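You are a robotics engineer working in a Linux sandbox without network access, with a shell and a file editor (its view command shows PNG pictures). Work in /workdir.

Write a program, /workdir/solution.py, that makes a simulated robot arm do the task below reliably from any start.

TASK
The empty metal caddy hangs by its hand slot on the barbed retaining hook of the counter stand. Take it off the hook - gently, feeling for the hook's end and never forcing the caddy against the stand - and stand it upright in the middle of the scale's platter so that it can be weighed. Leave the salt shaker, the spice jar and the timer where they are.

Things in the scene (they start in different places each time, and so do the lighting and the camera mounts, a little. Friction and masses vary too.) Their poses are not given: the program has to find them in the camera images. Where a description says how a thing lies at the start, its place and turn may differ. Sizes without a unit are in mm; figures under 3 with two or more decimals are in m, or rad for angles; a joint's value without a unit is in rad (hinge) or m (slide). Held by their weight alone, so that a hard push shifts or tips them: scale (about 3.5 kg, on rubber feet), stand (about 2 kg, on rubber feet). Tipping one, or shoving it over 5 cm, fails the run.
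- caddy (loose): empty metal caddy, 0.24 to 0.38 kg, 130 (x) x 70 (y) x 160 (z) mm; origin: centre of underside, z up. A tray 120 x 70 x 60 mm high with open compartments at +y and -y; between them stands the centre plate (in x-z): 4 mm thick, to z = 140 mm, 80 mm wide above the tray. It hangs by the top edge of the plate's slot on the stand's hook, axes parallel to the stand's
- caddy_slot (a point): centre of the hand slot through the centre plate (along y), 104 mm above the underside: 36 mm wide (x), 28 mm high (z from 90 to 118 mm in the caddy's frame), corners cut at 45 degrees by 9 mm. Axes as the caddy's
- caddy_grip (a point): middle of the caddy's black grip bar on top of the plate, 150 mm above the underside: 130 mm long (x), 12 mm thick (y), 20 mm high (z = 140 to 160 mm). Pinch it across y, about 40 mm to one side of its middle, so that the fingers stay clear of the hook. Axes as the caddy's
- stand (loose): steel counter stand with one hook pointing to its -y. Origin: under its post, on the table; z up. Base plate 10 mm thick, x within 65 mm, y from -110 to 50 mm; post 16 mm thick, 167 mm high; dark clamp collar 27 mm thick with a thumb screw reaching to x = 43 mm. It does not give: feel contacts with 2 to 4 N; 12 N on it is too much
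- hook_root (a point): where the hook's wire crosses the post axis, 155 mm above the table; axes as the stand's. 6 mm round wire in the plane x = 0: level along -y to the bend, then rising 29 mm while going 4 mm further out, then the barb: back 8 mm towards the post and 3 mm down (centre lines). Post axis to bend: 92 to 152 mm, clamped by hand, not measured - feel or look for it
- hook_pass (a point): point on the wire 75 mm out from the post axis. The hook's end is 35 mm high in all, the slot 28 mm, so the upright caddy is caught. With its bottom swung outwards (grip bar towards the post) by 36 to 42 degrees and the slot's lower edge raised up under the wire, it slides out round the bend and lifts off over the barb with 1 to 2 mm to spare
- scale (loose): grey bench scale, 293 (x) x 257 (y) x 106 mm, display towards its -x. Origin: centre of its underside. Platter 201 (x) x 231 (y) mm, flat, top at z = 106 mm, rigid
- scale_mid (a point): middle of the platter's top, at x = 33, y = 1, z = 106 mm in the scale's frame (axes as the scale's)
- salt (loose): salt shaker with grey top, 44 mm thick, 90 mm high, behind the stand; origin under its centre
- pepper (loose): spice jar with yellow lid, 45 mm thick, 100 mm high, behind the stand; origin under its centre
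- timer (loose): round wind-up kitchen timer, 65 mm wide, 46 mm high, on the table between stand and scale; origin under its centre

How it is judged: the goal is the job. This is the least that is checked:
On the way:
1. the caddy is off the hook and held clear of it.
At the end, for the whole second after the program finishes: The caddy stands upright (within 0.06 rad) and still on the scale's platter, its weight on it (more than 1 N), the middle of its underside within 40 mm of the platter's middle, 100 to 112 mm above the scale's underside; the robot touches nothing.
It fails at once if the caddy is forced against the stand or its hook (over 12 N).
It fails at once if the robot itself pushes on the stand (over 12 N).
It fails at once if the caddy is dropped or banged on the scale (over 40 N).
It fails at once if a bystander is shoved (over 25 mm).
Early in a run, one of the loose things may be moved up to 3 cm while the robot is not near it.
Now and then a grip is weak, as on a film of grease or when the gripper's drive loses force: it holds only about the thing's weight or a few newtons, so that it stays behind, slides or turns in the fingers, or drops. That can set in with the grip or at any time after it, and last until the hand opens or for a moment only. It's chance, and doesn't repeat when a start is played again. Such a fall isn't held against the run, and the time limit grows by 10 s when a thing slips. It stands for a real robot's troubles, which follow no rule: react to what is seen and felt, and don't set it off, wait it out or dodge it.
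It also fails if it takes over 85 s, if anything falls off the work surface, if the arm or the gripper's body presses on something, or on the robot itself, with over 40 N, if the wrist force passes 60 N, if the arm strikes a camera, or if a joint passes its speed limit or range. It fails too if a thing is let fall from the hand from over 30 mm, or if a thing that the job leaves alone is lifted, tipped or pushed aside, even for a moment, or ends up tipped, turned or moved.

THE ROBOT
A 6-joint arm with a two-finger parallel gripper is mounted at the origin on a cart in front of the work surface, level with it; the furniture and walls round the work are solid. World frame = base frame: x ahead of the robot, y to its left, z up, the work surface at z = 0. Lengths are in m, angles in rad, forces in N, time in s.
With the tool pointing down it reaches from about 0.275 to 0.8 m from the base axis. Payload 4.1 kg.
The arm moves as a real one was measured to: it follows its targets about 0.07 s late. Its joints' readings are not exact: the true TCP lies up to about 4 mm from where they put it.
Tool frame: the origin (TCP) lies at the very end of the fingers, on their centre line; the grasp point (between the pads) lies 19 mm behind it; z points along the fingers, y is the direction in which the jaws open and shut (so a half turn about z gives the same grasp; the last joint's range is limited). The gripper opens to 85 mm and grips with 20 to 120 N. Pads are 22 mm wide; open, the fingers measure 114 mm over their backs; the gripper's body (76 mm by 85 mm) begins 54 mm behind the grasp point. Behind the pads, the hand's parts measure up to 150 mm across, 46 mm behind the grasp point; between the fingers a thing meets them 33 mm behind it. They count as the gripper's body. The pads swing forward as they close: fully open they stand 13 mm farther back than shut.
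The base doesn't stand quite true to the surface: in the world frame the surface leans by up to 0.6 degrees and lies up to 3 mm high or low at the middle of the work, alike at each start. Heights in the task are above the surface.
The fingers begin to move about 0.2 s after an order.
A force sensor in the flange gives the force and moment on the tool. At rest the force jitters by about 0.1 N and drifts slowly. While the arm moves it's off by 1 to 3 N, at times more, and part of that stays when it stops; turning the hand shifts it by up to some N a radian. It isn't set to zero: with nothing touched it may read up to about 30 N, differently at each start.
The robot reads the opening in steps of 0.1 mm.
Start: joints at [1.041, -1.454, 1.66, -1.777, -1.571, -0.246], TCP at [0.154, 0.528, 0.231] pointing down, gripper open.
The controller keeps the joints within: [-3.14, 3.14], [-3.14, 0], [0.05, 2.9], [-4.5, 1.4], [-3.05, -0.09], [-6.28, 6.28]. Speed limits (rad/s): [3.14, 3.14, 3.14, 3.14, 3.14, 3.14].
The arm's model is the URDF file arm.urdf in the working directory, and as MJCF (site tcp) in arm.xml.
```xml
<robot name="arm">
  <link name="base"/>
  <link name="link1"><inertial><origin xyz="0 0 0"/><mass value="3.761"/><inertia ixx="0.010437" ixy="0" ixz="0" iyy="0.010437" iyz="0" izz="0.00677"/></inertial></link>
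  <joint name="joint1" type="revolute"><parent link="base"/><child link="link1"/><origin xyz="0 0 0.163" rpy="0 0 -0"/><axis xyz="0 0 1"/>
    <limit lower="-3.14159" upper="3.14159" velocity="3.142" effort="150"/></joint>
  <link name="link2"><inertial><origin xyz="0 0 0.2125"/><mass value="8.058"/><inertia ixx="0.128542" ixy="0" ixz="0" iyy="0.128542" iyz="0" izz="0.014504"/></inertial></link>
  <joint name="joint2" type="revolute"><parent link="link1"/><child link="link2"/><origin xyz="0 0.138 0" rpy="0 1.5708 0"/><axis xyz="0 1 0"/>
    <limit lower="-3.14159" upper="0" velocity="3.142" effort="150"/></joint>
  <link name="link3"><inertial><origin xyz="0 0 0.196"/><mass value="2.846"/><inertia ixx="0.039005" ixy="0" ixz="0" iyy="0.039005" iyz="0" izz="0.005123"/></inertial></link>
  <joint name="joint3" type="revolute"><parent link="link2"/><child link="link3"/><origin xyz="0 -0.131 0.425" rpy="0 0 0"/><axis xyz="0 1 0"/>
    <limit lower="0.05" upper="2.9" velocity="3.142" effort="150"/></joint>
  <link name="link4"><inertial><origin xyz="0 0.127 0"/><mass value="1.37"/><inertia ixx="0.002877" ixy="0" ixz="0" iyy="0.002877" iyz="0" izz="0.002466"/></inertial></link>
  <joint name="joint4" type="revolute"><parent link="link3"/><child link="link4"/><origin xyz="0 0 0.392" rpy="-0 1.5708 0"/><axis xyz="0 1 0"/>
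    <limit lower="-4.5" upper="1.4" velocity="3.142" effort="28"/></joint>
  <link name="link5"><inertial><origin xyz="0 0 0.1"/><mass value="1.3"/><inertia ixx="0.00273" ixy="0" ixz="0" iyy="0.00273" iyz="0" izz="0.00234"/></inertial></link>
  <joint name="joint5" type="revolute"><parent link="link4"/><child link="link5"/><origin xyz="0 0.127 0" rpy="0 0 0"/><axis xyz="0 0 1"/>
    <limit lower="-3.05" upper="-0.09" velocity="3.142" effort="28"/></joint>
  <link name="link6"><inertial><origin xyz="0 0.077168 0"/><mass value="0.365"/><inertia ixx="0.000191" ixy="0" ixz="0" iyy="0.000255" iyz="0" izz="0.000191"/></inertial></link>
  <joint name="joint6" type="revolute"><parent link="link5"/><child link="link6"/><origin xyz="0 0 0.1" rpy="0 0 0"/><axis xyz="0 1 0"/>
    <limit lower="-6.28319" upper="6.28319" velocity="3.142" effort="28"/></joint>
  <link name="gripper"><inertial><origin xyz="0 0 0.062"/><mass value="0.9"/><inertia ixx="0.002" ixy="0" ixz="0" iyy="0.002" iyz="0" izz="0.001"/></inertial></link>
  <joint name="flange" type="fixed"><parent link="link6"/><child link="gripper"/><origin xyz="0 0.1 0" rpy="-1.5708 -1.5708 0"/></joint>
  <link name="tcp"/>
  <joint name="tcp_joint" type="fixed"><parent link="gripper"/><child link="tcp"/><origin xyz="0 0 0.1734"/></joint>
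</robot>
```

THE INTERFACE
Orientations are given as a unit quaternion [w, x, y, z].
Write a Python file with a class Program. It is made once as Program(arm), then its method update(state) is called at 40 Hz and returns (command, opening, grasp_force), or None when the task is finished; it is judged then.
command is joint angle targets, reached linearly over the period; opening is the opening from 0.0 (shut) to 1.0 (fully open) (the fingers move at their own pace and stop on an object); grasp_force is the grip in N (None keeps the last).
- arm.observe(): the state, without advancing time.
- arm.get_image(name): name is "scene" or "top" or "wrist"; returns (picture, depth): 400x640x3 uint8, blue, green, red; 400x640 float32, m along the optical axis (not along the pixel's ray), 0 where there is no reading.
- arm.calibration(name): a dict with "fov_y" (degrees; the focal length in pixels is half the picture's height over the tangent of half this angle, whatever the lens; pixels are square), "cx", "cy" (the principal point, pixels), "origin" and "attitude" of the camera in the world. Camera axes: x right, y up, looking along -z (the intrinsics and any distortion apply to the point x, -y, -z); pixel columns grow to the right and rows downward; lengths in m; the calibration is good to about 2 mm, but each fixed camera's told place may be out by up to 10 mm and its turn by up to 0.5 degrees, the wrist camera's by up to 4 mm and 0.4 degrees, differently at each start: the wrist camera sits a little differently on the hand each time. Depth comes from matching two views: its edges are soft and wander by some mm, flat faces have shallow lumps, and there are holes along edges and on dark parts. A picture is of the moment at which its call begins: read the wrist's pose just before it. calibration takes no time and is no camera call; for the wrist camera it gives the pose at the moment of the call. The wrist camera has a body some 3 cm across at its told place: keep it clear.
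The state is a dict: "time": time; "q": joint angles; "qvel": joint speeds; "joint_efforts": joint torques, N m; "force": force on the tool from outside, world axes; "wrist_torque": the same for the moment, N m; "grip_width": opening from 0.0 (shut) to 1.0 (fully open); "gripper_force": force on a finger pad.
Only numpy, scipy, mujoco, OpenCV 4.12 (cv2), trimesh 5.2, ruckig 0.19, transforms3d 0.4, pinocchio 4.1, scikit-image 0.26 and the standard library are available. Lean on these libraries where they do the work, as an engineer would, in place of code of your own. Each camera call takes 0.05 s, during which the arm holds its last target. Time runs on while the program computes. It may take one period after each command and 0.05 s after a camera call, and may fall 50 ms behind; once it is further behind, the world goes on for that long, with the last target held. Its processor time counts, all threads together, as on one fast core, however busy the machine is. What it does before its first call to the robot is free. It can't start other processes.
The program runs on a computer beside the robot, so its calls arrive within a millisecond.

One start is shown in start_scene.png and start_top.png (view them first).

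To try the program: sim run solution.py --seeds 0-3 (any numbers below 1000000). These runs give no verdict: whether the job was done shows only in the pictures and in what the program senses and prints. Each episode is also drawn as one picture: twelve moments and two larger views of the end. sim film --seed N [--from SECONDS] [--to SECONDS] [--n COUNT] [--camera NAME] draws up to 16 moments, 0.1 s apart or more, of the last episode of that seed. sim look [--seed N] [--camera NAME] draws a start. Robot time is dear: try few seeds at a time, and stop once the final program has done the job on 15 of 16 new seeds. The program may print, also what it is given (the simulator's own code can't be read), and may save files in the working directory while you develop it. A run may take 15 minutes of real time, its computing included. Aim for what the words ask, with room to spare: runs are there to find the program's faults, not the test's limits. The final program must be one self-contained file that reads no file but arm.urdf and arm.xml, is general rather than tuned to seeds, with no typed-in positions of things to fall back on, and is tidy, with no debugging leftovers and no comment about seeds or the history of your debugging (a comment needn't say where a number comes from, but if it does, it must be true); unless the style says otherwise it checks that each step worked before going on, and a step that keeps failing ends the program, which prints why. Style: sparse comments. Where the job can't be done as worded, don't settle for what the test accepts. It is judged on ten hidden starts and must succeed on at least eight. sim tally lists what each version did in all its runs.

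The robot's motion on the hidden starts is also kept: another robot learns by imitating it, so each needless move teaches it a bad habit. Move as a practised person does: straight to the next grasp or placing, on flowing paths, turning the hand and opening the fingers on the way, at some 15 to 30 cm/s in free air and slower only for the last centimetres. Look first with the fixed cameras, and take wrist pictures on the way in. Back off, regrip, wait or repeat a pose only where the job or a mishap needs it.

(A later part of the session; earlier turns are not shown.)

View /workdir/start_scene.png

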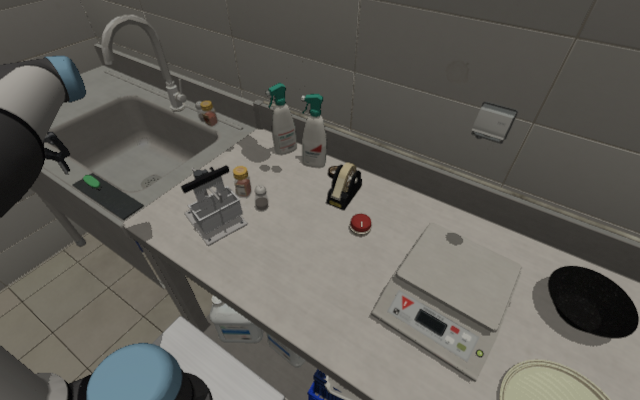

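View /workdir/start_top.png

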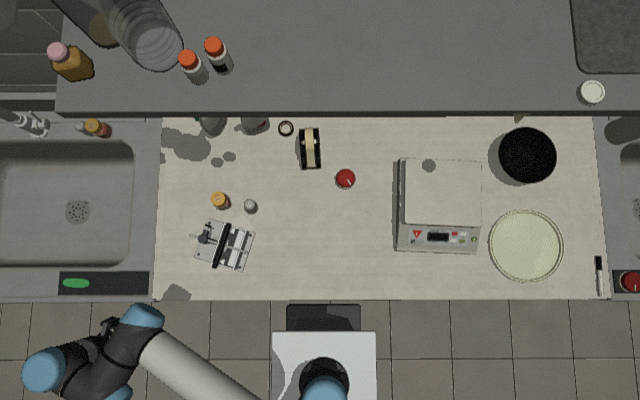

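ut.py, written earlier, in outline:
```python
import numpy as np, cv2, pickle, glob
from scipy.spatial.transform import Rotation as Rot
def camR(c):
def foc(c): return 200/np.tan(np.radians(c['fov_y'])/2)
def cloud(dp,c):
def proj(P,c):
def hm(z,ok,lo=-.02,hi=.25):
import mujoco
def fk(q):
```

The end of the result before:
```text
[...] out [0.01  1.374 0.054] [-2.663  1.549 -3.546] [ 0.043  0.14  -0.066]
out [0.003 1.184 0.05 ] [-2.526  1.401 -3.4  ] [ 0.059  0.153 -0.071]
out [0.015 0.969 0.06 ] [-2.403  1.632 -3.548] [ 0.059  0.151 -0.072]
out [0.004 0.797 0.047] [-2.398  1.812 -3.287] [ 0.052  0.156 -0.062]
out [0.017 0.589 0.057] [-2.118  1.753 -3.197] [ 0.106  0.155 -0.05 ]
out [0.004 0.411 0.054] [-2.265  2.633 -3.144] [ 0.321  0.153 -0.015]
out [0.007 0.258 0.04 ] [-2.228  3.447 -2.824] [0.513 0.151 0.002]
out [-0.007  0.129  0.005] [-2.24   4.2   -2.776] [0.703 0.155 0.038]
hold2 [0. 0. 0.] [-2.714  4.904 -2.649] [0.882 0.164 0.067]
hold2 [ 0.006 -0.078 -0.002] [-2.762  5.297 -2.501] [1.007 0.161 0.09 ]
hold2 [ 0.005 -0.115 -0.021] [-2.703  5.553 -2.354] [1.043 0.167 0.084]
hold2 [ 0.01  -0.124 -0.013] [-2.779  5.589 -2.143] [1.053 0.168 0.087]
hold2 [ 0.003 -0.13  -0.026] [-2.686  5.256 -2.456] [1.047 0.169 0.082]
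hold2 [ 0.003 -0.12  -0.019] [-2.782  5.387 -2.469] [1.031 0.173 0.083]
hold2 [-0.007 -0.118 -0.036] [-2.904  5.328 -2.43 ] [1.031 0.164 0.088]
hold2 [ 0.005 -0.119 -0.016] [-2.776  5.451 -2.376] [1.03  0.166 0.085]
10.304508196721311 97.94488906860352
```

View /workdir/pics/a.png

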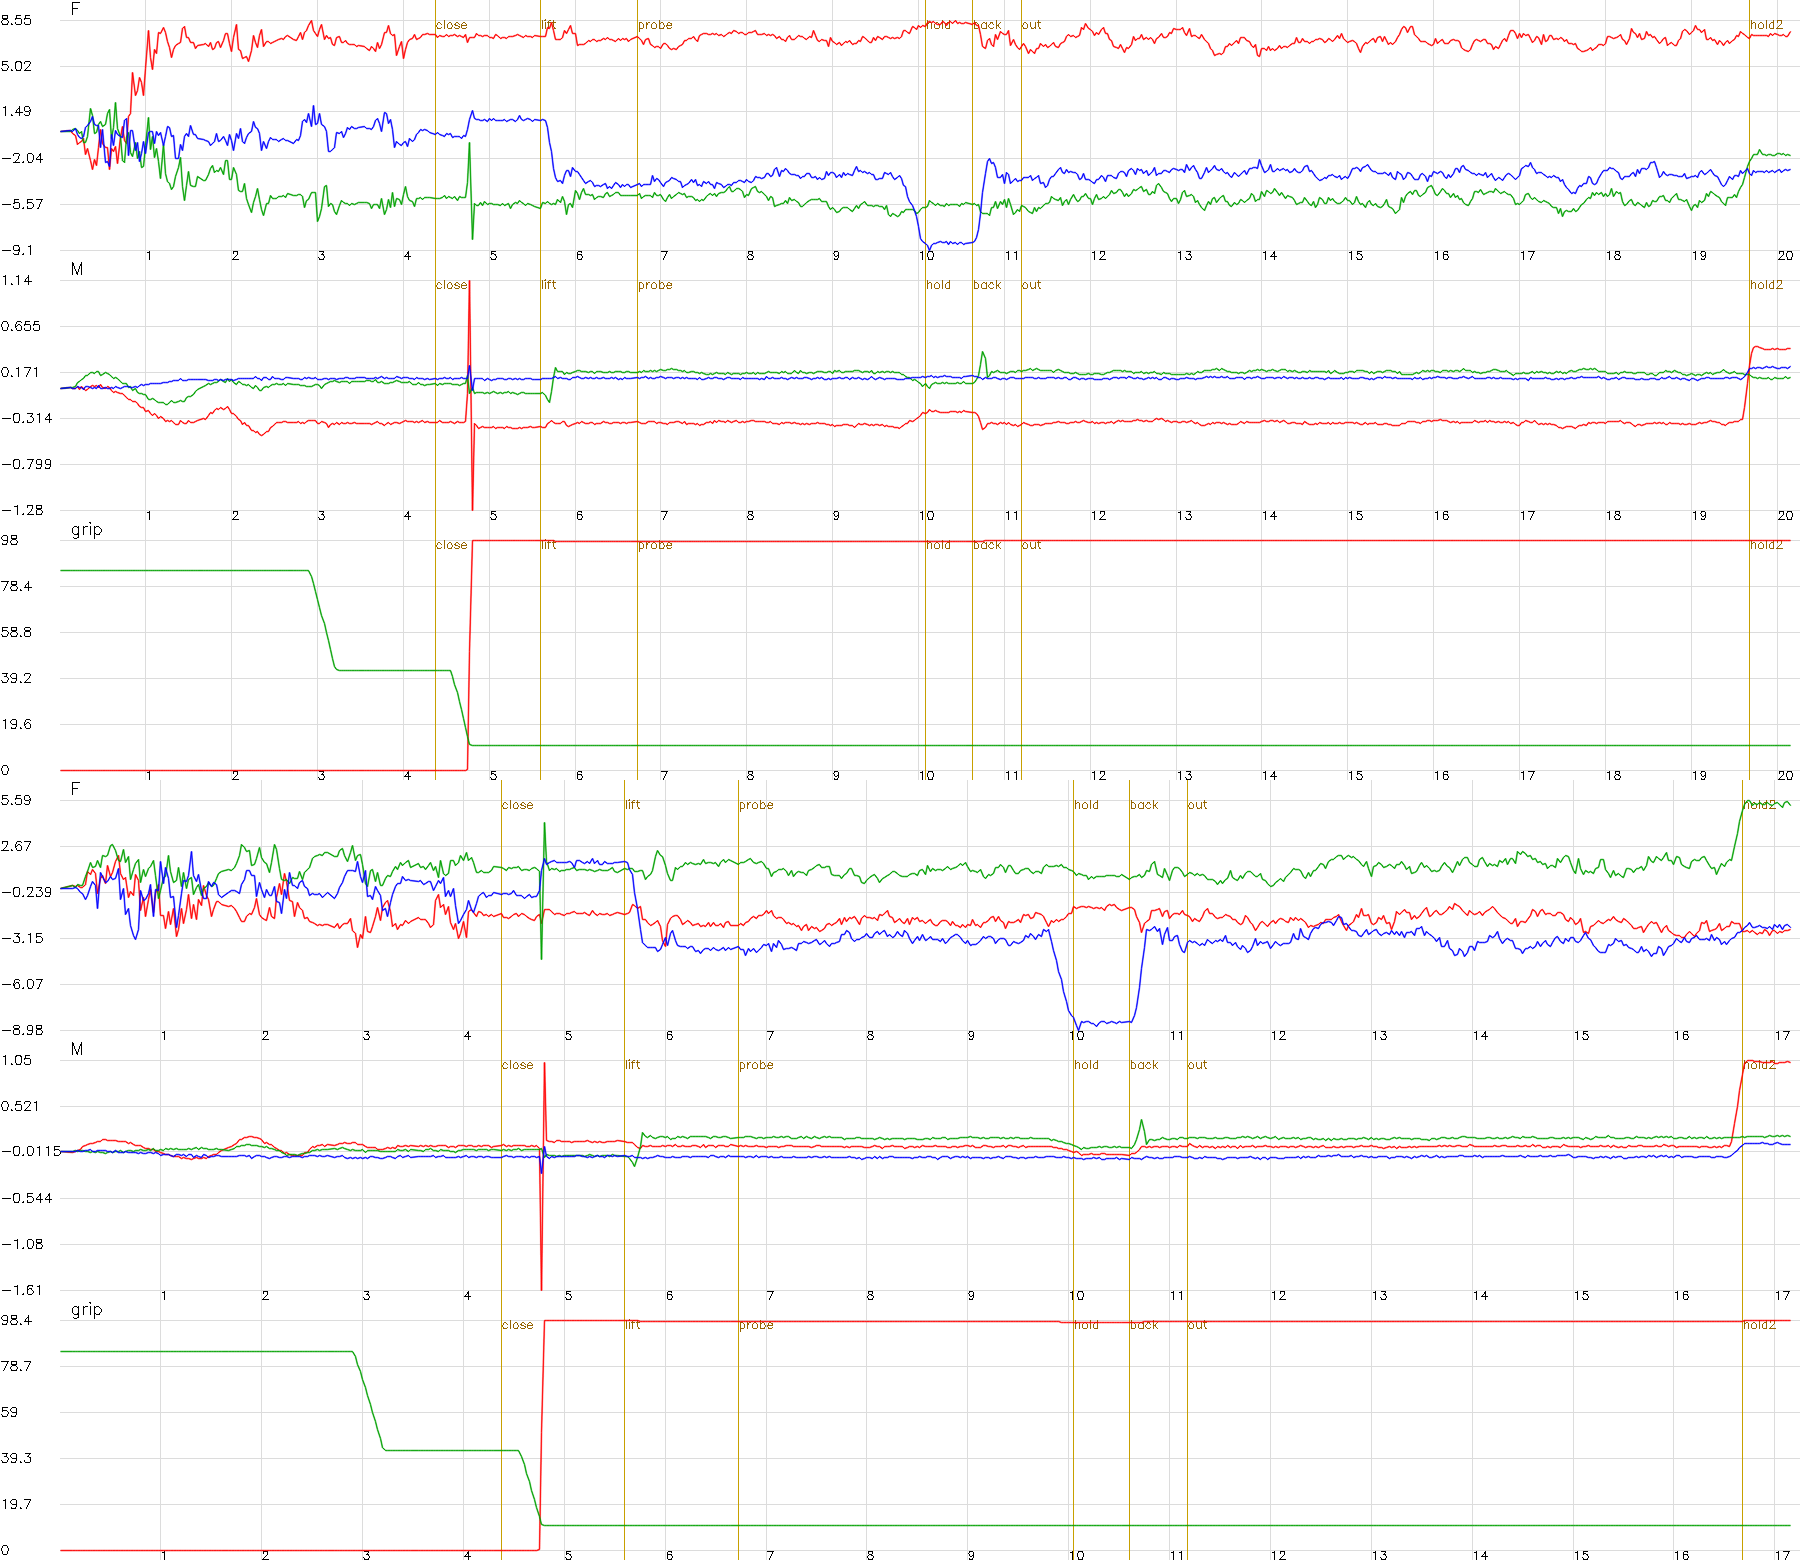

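```bash
cd /workdir; cat > v6.py <<'E'
from ut import *
import sys
np.set_printoptions(precision=2,suppress=True,linewidth=150)
def scat(P,a,b,ra,rb,sc=4,col=None):
    im=np.full((int((rb[1]-rb[0])*sc),int((ra[1]-ra[0])*sc),3),255,np.uint8)
    for v in range(ra[0]//10*10,ra[1],10): cv2.line(im,(int((v-ra[0])*sc),0),(int((v-ra[0])*sc),9999),(120,120,255) if v==0 else (220,220,220))
    for v in range(rb[0]//10*10,rb[1],10): cv2.line(im,(0,int((rb[1]-v)*sc)),(9999,int((rb[1]-v)*sc)),(120,120,255) if v==0 else (220,220,220))
    i=((rb[1]-P[:,b])*sc).astype(int); j=((P[:,a]-ra[0])*sc).astype(int); k=(i>=0)&(i<im.shape[0])&(j>=0)&(j<im.shape[1]); im[i[k],j[k]]=0
    return im
if __name__=='__main__':
  rows=[]
  for f in ['data/e1207.pkl','data/e1208.pkl']:
    log,pics=pickle.load(open(f,'rb')); w=[p for p in pics if p[0]=='wrist']
    p0,R0=fk(w[3][4]['q']); R0=R0@np.diag([1,-1,-1]); o=p0+R0@[.04,0,-.027]
    for i in (1,3):
        n,im,dp,c,st=w[i]; P=(cloud(dp,c)[dp>0]-o)@R0*1000
        rows.append(np.hstack([scat(P[abs(P[:,0])<12],1,2,(-130,100),(-110,70)),scat(P[abs(P[:,1])<40],0,2,(-80,80),(-110,70)),scat(P[(P[:,2]>-70)&(P[:,2]<60)],1,0,(-130,100),(-90,90))]))
  cv2.imwrite('pics/a.png',np.vstack(rows[:3]))
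  rows=[]
  for f in sorted(glob.glob('data/g*')):
    d=pickle.load(open(f,'rb')); im,dp,c=d['wrist']; p,R=fk(d['state']['q']); P=(cloud(dp,c)[dp>0]-p)@R*1000; P=P[(P[:,2]<10)&(P[:,2]>-70)]
    rows.append(np.vstack([scat(P,1,2,(-75,75),(-70,10)),scat(P[P[:,2]>-45],1,0,(-75,75),(-30,30))]))
  cv2.imwrite('pics/b.png',np.vstack([np.hstack(rows[:3]),np.hstack(rows[3:])]))
E
python3 v6.py
```

View /workdir/pics/a.png

View /workdir/pics/b.png

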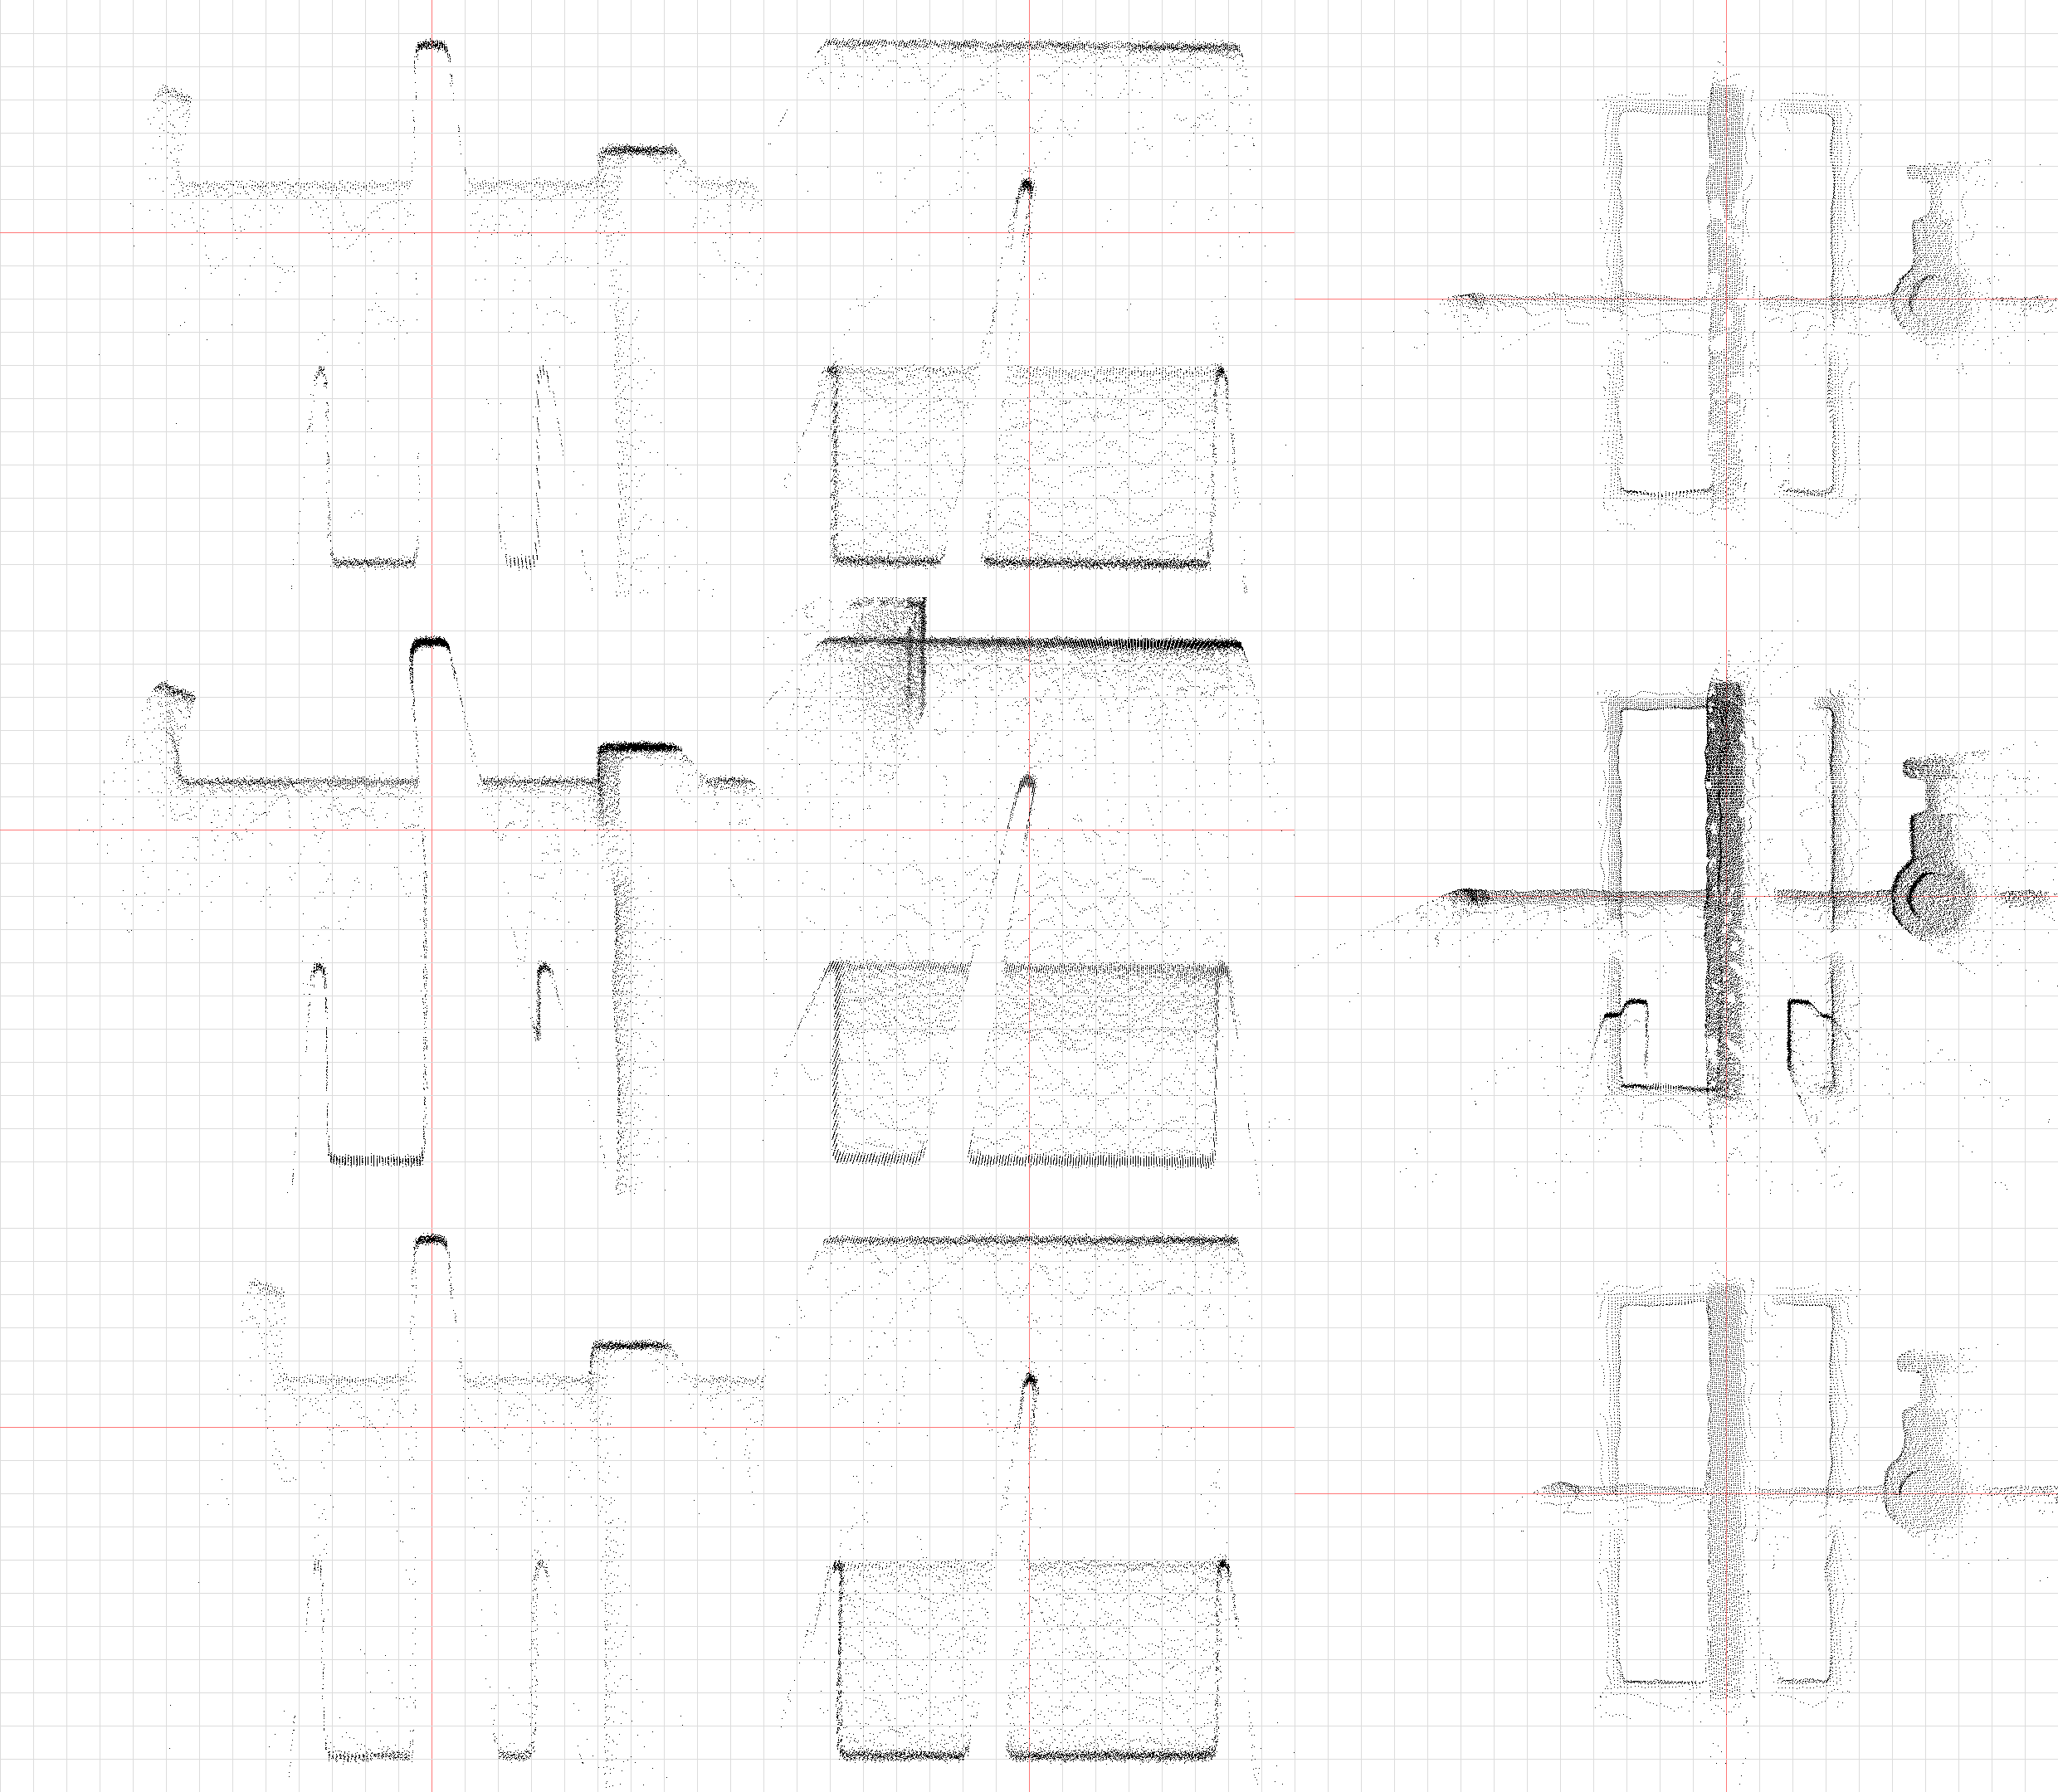

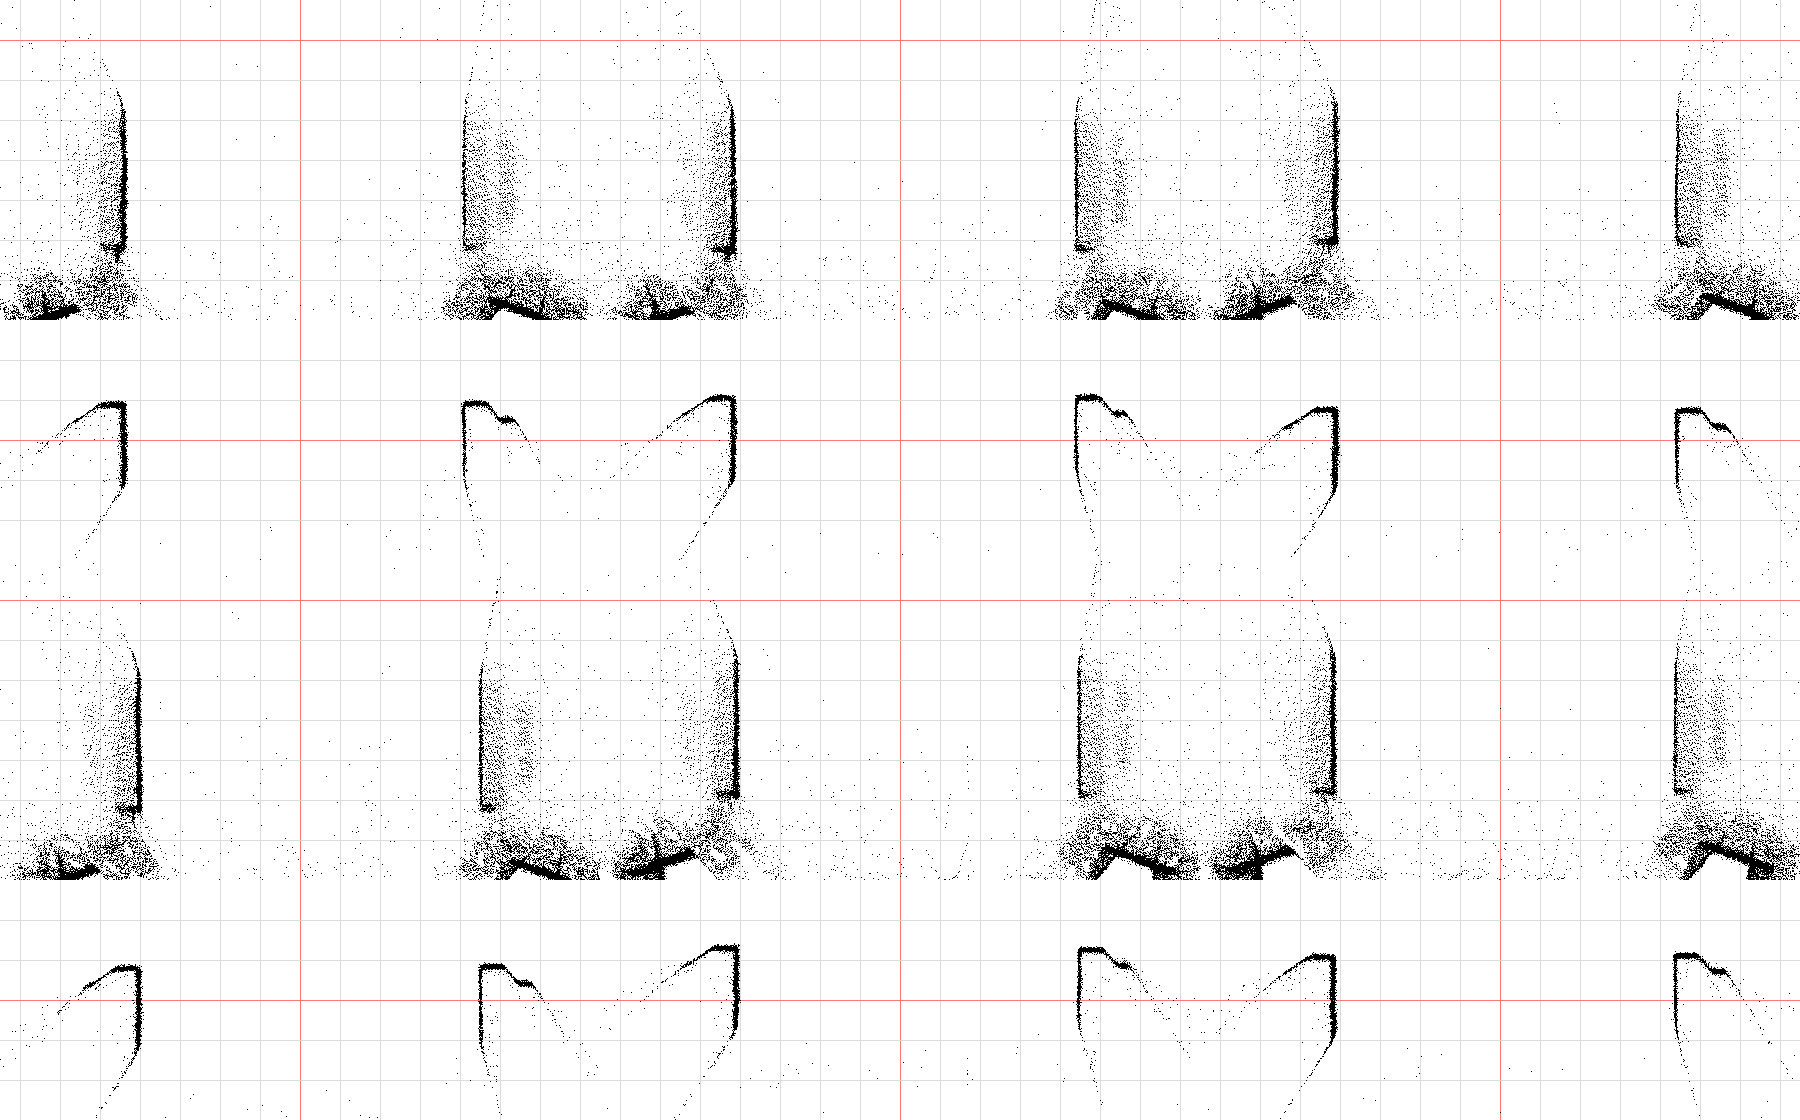

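```bash
cd /workdir; cat > per.py <<'E'
import cv2
import mujoco
import numpy as np
from scipy.spatial.transform import Rotation

cv2.setNumThreads(1)
MM = 1e-3


def pose(p=(0, 0, 0), R=np.eye(3)):
    T = np.eye(4)
    T[:3, :3], T[:3, 3] = R, p
    return T


def from_coords(x):
    """Pose from position, yaw, tilt (about x) and roll (about y)."""
    return pose(x[:3], Rotation.from_euler("ZXY", x[3:]).as_matrix())


def to_coords(T):
    return np.r_[T[:3, 3], Rotation.from_matrix(T[:3, :3]).as_euler("ZXY")]


def apply(T, points):
    return points @ T[:3, :3].T + T[:3, 3]


def local(T, points):
    return (points - T[:3, 3]) @ T[:3, :3]


def inside(points, low, high):
    return np.all((points > np.multiply(low, MM)) & (points < np.multiply(high, MM)), axis=-1)


def thin(points, count):
    return points[::len(points) // count + 1]


class Boxes:
    """Surface of axis-aligned boxes, each given by two corners in mm."""

    def __init__(self, *boxes):
        faces = []
        for corners in np.array(boxes) * MM:
            for axis in range(3):
                for side in range(2):
                    face = corners.copy()
                    face[:, axis] = corners[side, axis]
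                    faces.append([*face, np.eye(3)[axis] * (2 * side - 1)])
        self.low, self.high, self.normal = np.array(faces, np.float32).transpose(1, 0, 2)

    def offsets(self, points, eye):
        """Distance and direction of each point from the nearest face turned to the eye."""
        seen = np.sum((eye - self.low) * self.normal, axis=1) > 0
        p = points.astype(np.float32).T[:, None]
        gaps = p - np.clip(p, self.low[seen].T[..., None], self.high[seen].T[..., None])
        gap = gaps[:, (gaps * gaps).sum(0).argmin(0), np.arange(len(points))].T
        distance = np.linalg.norm(gap, axis=1) + 1e-9
        return distance, gap / distance[:, None]


class Wire:
    """Surface of a round wire along a polyline in mm."""

    def __init__(self, radius, *corners):
        corners = np.array(corners) * MM
        self.radius, self.start, self.span = radius * MM, corners[:-1], np.diff(corners, axis=0)

    def offsets(self, points, eye):
        p = points[:, None] - self.start
        along = np.clip(np.sum(p * self.span, 2) / np.sum(self.span ** 2, 1), 0, 1)
        gaps = p - along[..., None] * self.span
        gap = gaps[np.arange(len(points)), (gaps * gaps).sum(2).argmin(1)]
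        distance = np.linalg.norm(gap, axis=1) + 1e-9
        return distance - self.radius, gap / distance[:, None]


# The caddy's frame has its origin in the middle of the slot, the hook's at the bend.
CADDY = Boxes([(-65, -6, 36), (65, 6, 56)], [(-40, -2, -44), (40, 2, 36)],
              [(-60, -2, -104), (60, 2, -44)], [(-60, -35, -104), (60, 35, -100)],
              [(-60, -35, -104), (60, -32, -42)], [(-60, 32, -104), (60, 35, -42)],
              [(-60, -35, -104), (-57.5, 35, -42)], [(57.5, -35, -104), (60, 35, -42)])
HOOK = Wire(3, (0, 220, 0), (0, 0, 0), (0, -4, 29), (0, 4, 26))
OPEN_PADS = Boxes([(-11, 42.5, -50.5), (11, 50, -13)], [(-11, -50, -50.5), (11, -42.5, -13)])


def fit(model, T, points, eye, scales, free=(1, 1, 1, 1, 1, 1)):
    """Robust ICP of a model to points. Returns the pose and the points' distances."""
    free = np.flatnonzero(free)
    for scale in scales:
        p = local(T, points)
        distance, normal = model.offsets(p, local(T, eye))
        weight = 1 / (1 + (distance / (scale * MM)) ** 2) ** 2
        J = np.c_[normal, np.cross(p, normal) / 0.05][:, free]
        step = np.zeros(6)
        step[free] = np.linalg.solve((J.T * weight) @ J + 0.5 * np.eye(len(free)),
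                                     J.T @ (weight * distance))
        T = T @ pose(step[:3], Rotation.from_rotvec(step[3:] / 0.05).as_matrix())
    return T, np.abs(distance)


class View:
    """One camera picture as a grid of world points."""

    def __init__(self, picture, depth, calibration, shift=0.0, stride=1):
        w, x, y, z = calibration["attitude"]
        R = Rotation.from_quat([x, y, z, w]).as_matrix() * [1, -1, -1]
        focal = depth.shape[0] / 2 / np.tan(np.radians(calibration["fov_y"]) / 2)
        u = (np.arange(0, depth.shape[1], stride) - calibration["cx"]) / focal
        v = (np.arange(0, depth.shape[0], stride) - calibration["cy"]) / focal
        rays = (np.float32(u[:, None] * R[:, 0]) + np.float32(v[:, None] * R[:, 1] + R[:, 2])[:, None])
        step = cv2.morphologyEx(depth, cv2.MORPH_GRADIENT, np.ones((3, 3)))[::stride, ::stride]
        depth = depth[::stride, ::stride]
        self.eye = calibration["origin"] + shift
        self.points = rays * depth[..., None] + np.float32(self.eye)
        self.valid = depth > 0
        self.smooth = self.valid & (step < 0.06 * depth)
        self.grey = cv2.cvtColor(picture[::stride, ::stride], cv2.COLOR_BGR2GRAY)
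E
cat > t1.py <<'E'
from per import *
import ut, pickle, glob, time
np.set_printoptions(precision=2,suppress=True,linewidth=150)
def shift(im,dp,c,q):
    H=pose(*ut.fk(q)); v=View(im,dp,c); P=local(H,v.points[v.smooth]); P=thin(P[inside(P,(-18,-55,-57),(18,55,-10))],2000)
    T,d=fit(OPEN_PADS,pose(),P,local(H,v.eye),(4,4,3,2,2,1,1,1,.7,.7,.7,.7),(1,1,1,0,0,0)); print('pads',T[:3,3]*1000,len(P),(d<.001).mean()); return -T[:3,3]
for f in sorted(glob.glob('data/g*')):
    d=pickle.load(open(f,'rb')); shift(*d['wrist'],d['state']['q'])
for f in ['data/e1207.pkl','data/e1208.pkl']:
    log,pics=pickle.load(open(f,'rb')); w=[p for p in pics if p[0]=='wrist']
    shift(*w[0][1:4],w[0][4]['q']); sh=shift(*w[1][1:4],w[1][4]['q'])
    G=pose((-.04,0,.027),np.diag([1,-1,-1])); C0=pose(*ut.fk(w[3][4]['q']))@np.linalg.inv(G); K0=None
    for i,(n,im,dp,c,st) in enumerate(w):
        t=time.process_time()
        H=pose(*ut.fk(st['q'])); v=View(im,dp,c,H[:3,:3]@sh,2)
        C=C0 if i<5 else H@np.linalg.inv(G)
        P=v.points[v.smooth]; h=local(H,P); P=P[~inside(h,(-45,-85,-200),(16,85,2))]
        Q=thin(P[inside(local(C,P),(-80,-50,-115),(80,50,70))],1200)
        C,d=fit(CADDY,C,Q,v.eye,(6,4,3,2,2,1.5,1.5,1.5))
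        t1=time.process_time()-t
        v=View(im,dp,c,H[:3,:3]@sh,1);P=v.points[v.smooth]
        if K0 is None:
            p=local(C,P); b=p[inside(p,(-12,-130,29),(12,-10,48))]; K0=C@pose((0,np.median(b[:,1]),.011))
        Q=P[inside(local(K0,P),(-8,-15,-6),(8,75,40))]; Q=Q[~inside(local(C,Q),(-70,-8,-50),(70,8,70))]
        K,e=fit(HOOK,K0,Q,v.eye,(3,2,1.5,1,1,1,1,1),(1,1,1,1,0,1))
        sc=[1000]*3+[57.3]*3
        print(i,to_coords(np.linalg.inv(C0)@C)*sc,'%.2f'%(d<.0015).mean(),'inhand',to_coords(G@np.linalg.inv(H)@C)*sc if i>2 else '','hook',to_coords(np.linalg.inv(C0)@K)*sc,len(Q),'%.2f'%(e<.0015).mean(),'%.3f %.3f'%(t1,time.process_time()-t))
E
python3 t1.py
```

```text
pads [-2.1  -1.53 -1.81] 1901 0.849026827985271
pads [-0.54  1.01 -2.12] 1868 0.8998929336188437
pads [-3.63  1.45 -0.22] 1973 0.8727825646224024
pads [-2.85  2.35 -1.91] 1878 0.9243876464323749
pads [ 1.76  1.74 -4.7 ] 1828 0.8386214442013129
pads [-0.13  0.95 -2.46] 1859 0.792361484669177
pads [-2.93  2.4  -2.11] 1756 0.9123006833712984
pads [-2.89  2.31 -2.12] 1841 0.9120043454644216
0 [ 2.78  2.74 -2.29  0.03  0.12  0.68] 0.92 inhand  hook [  3.72 -74.9    9.43   2.22  -0.65   0.69] 302 0.95 0.042 0.542
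1 [ 2.51  2.87 -1.73  0.28 -0.35  0.59] 0.91 inhand  hook [  1.43 -75.28   9.35  -1.28  -0.19   0.69] 332 0.97 0.039 0.179
2 [ 2.81  3.09 -1.82  0.24 -0.23  0.56] 0.92 inhand  hook [  1.57 -75.48   9.48  -0.87   0.01   0.69] 640 0.98 0.059 0.186
3 [ 2.93  2.68 -1.67  0.17 -0.19  0.63] 0.90 inhand [ 2.93  2.68 -1.67  0.17 -0.19  0.63] hook [  1.89 -75.4    9.5   -0.41   0.07   0.69] 1424 0.99 0.073 0.232
4 [ 3.35  0.87 -1.87  0.47  0.27  0.49] 0.90 inhand [ 3.24  0.84 -2.05  0.47  0.26  0.51] hook [  1.86 -75.59   9.52  -0.14   0.08   0.69] 1327 0.99 0.077 0.235
5 [2.86 0.81 8.52 0.67 0.16 0.76] 0.91 inhand [ 3.03  0.9  -2.19  0.67  0.18  0.72] hook [  1.78 -75.36   9.53  -0.47   0.01   0.69] 1132 0.98 0.231 0.426
6 [ 2.45  0.66 21.18  0.7   0.13  1.07] 0.92 inhand [ 2.84  0.89 -2.39  0.7   0.19  0.97] hook [  1.78 -75.05   9.56  -0.28   0.15   0.69] 797 0.99 0.055 0.349
7 [  2.73 -66.5   10.96   0.69   0.14   0.76] 0.93 inhand [ 2.94  1.1  -2.21  0.68  0.12  0.72] hook [  1.62 -75.13   9.82   0.13   0.14   0.68] 793 0.99 0.079 0.303
pads [-2.06 -1.58 -1.76] 1951 0.8744233726294208
pads [-2.03 -1.57 -1.62] 1485 0.8801346801346801
0 [ 2.26 -1.27 -1.35  0.15 -0.1   0.12] 0.93 inhand  hook [  3.57 -50.92  10.19   1.61  -0.22   0.12] 309 0.94 0.039 0.422
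1 [ 2.3  -1.25 -1.04  0.12 -0.72 -0.08] 0.86 inhand  hook [  2.3  -49.8    9.68  -0.35   0.16   0.12] 332 0.97 0.118 0.356
2 [ 2.63 -1.33 -1.34 -0.29 -0.78 -0.04] 0.88 inhand  hook [  2.15 -50.83   9.96   0.68   0.09   0.12] 515 0.98 0.049 0.236
3 [ 2.58 -1.86 -1.51  0.01 -0.79 -0.05] 0.85 inhand [ 2.58 -1.86 -1.51  0.01 -0.79 -0.05] hook [  2.2  -51.65   9.98  -0.12  -0.29   0.12] 1138 0.99 0.069 0.302
4 [ 2.9  -0.09 -1.69 -0.14 -0.81 -0.13] 0.84 inhand [ 2.8  -0.08 -1.84 -0.14 -0.8  -0.1 ] hook [  1.96 -51.6    9.91  -0.42  -0.21   0.12] 1079 0.99 0.071 0.281
5 [ 2.68  0.14  8.74 -0.24 -0.83  0.34] 0.86 inhand [ 2.88  0.03 -1.97 -0.24 -0.85  0.29] hook [  2.15 -51.54  10.05  -0.18  -0.2    0.12] 955 0.99 0.071 0.346
6 [ 2.09 -0.09 21.39 -0.01 -0.77  0.5 ] 0.87 inhand [ 2.53 -0.28 -2.19 -0.01 -0.82  0.39] hook [  1.94 -51.43  10.32  -0.51  -0.67   0.12] 705 0.99 0.076 0.319
7 [  2.58 -43.48  10.96   0.09  -0.66   0.28] 0.92 inhand [ 2.8  -0.   -1.95  0.07 -0.73  0.23] hook [  1.86 -51.9   10.12  -0.04  -0.26   0.12] 751 0.99 0.115 0.337
```

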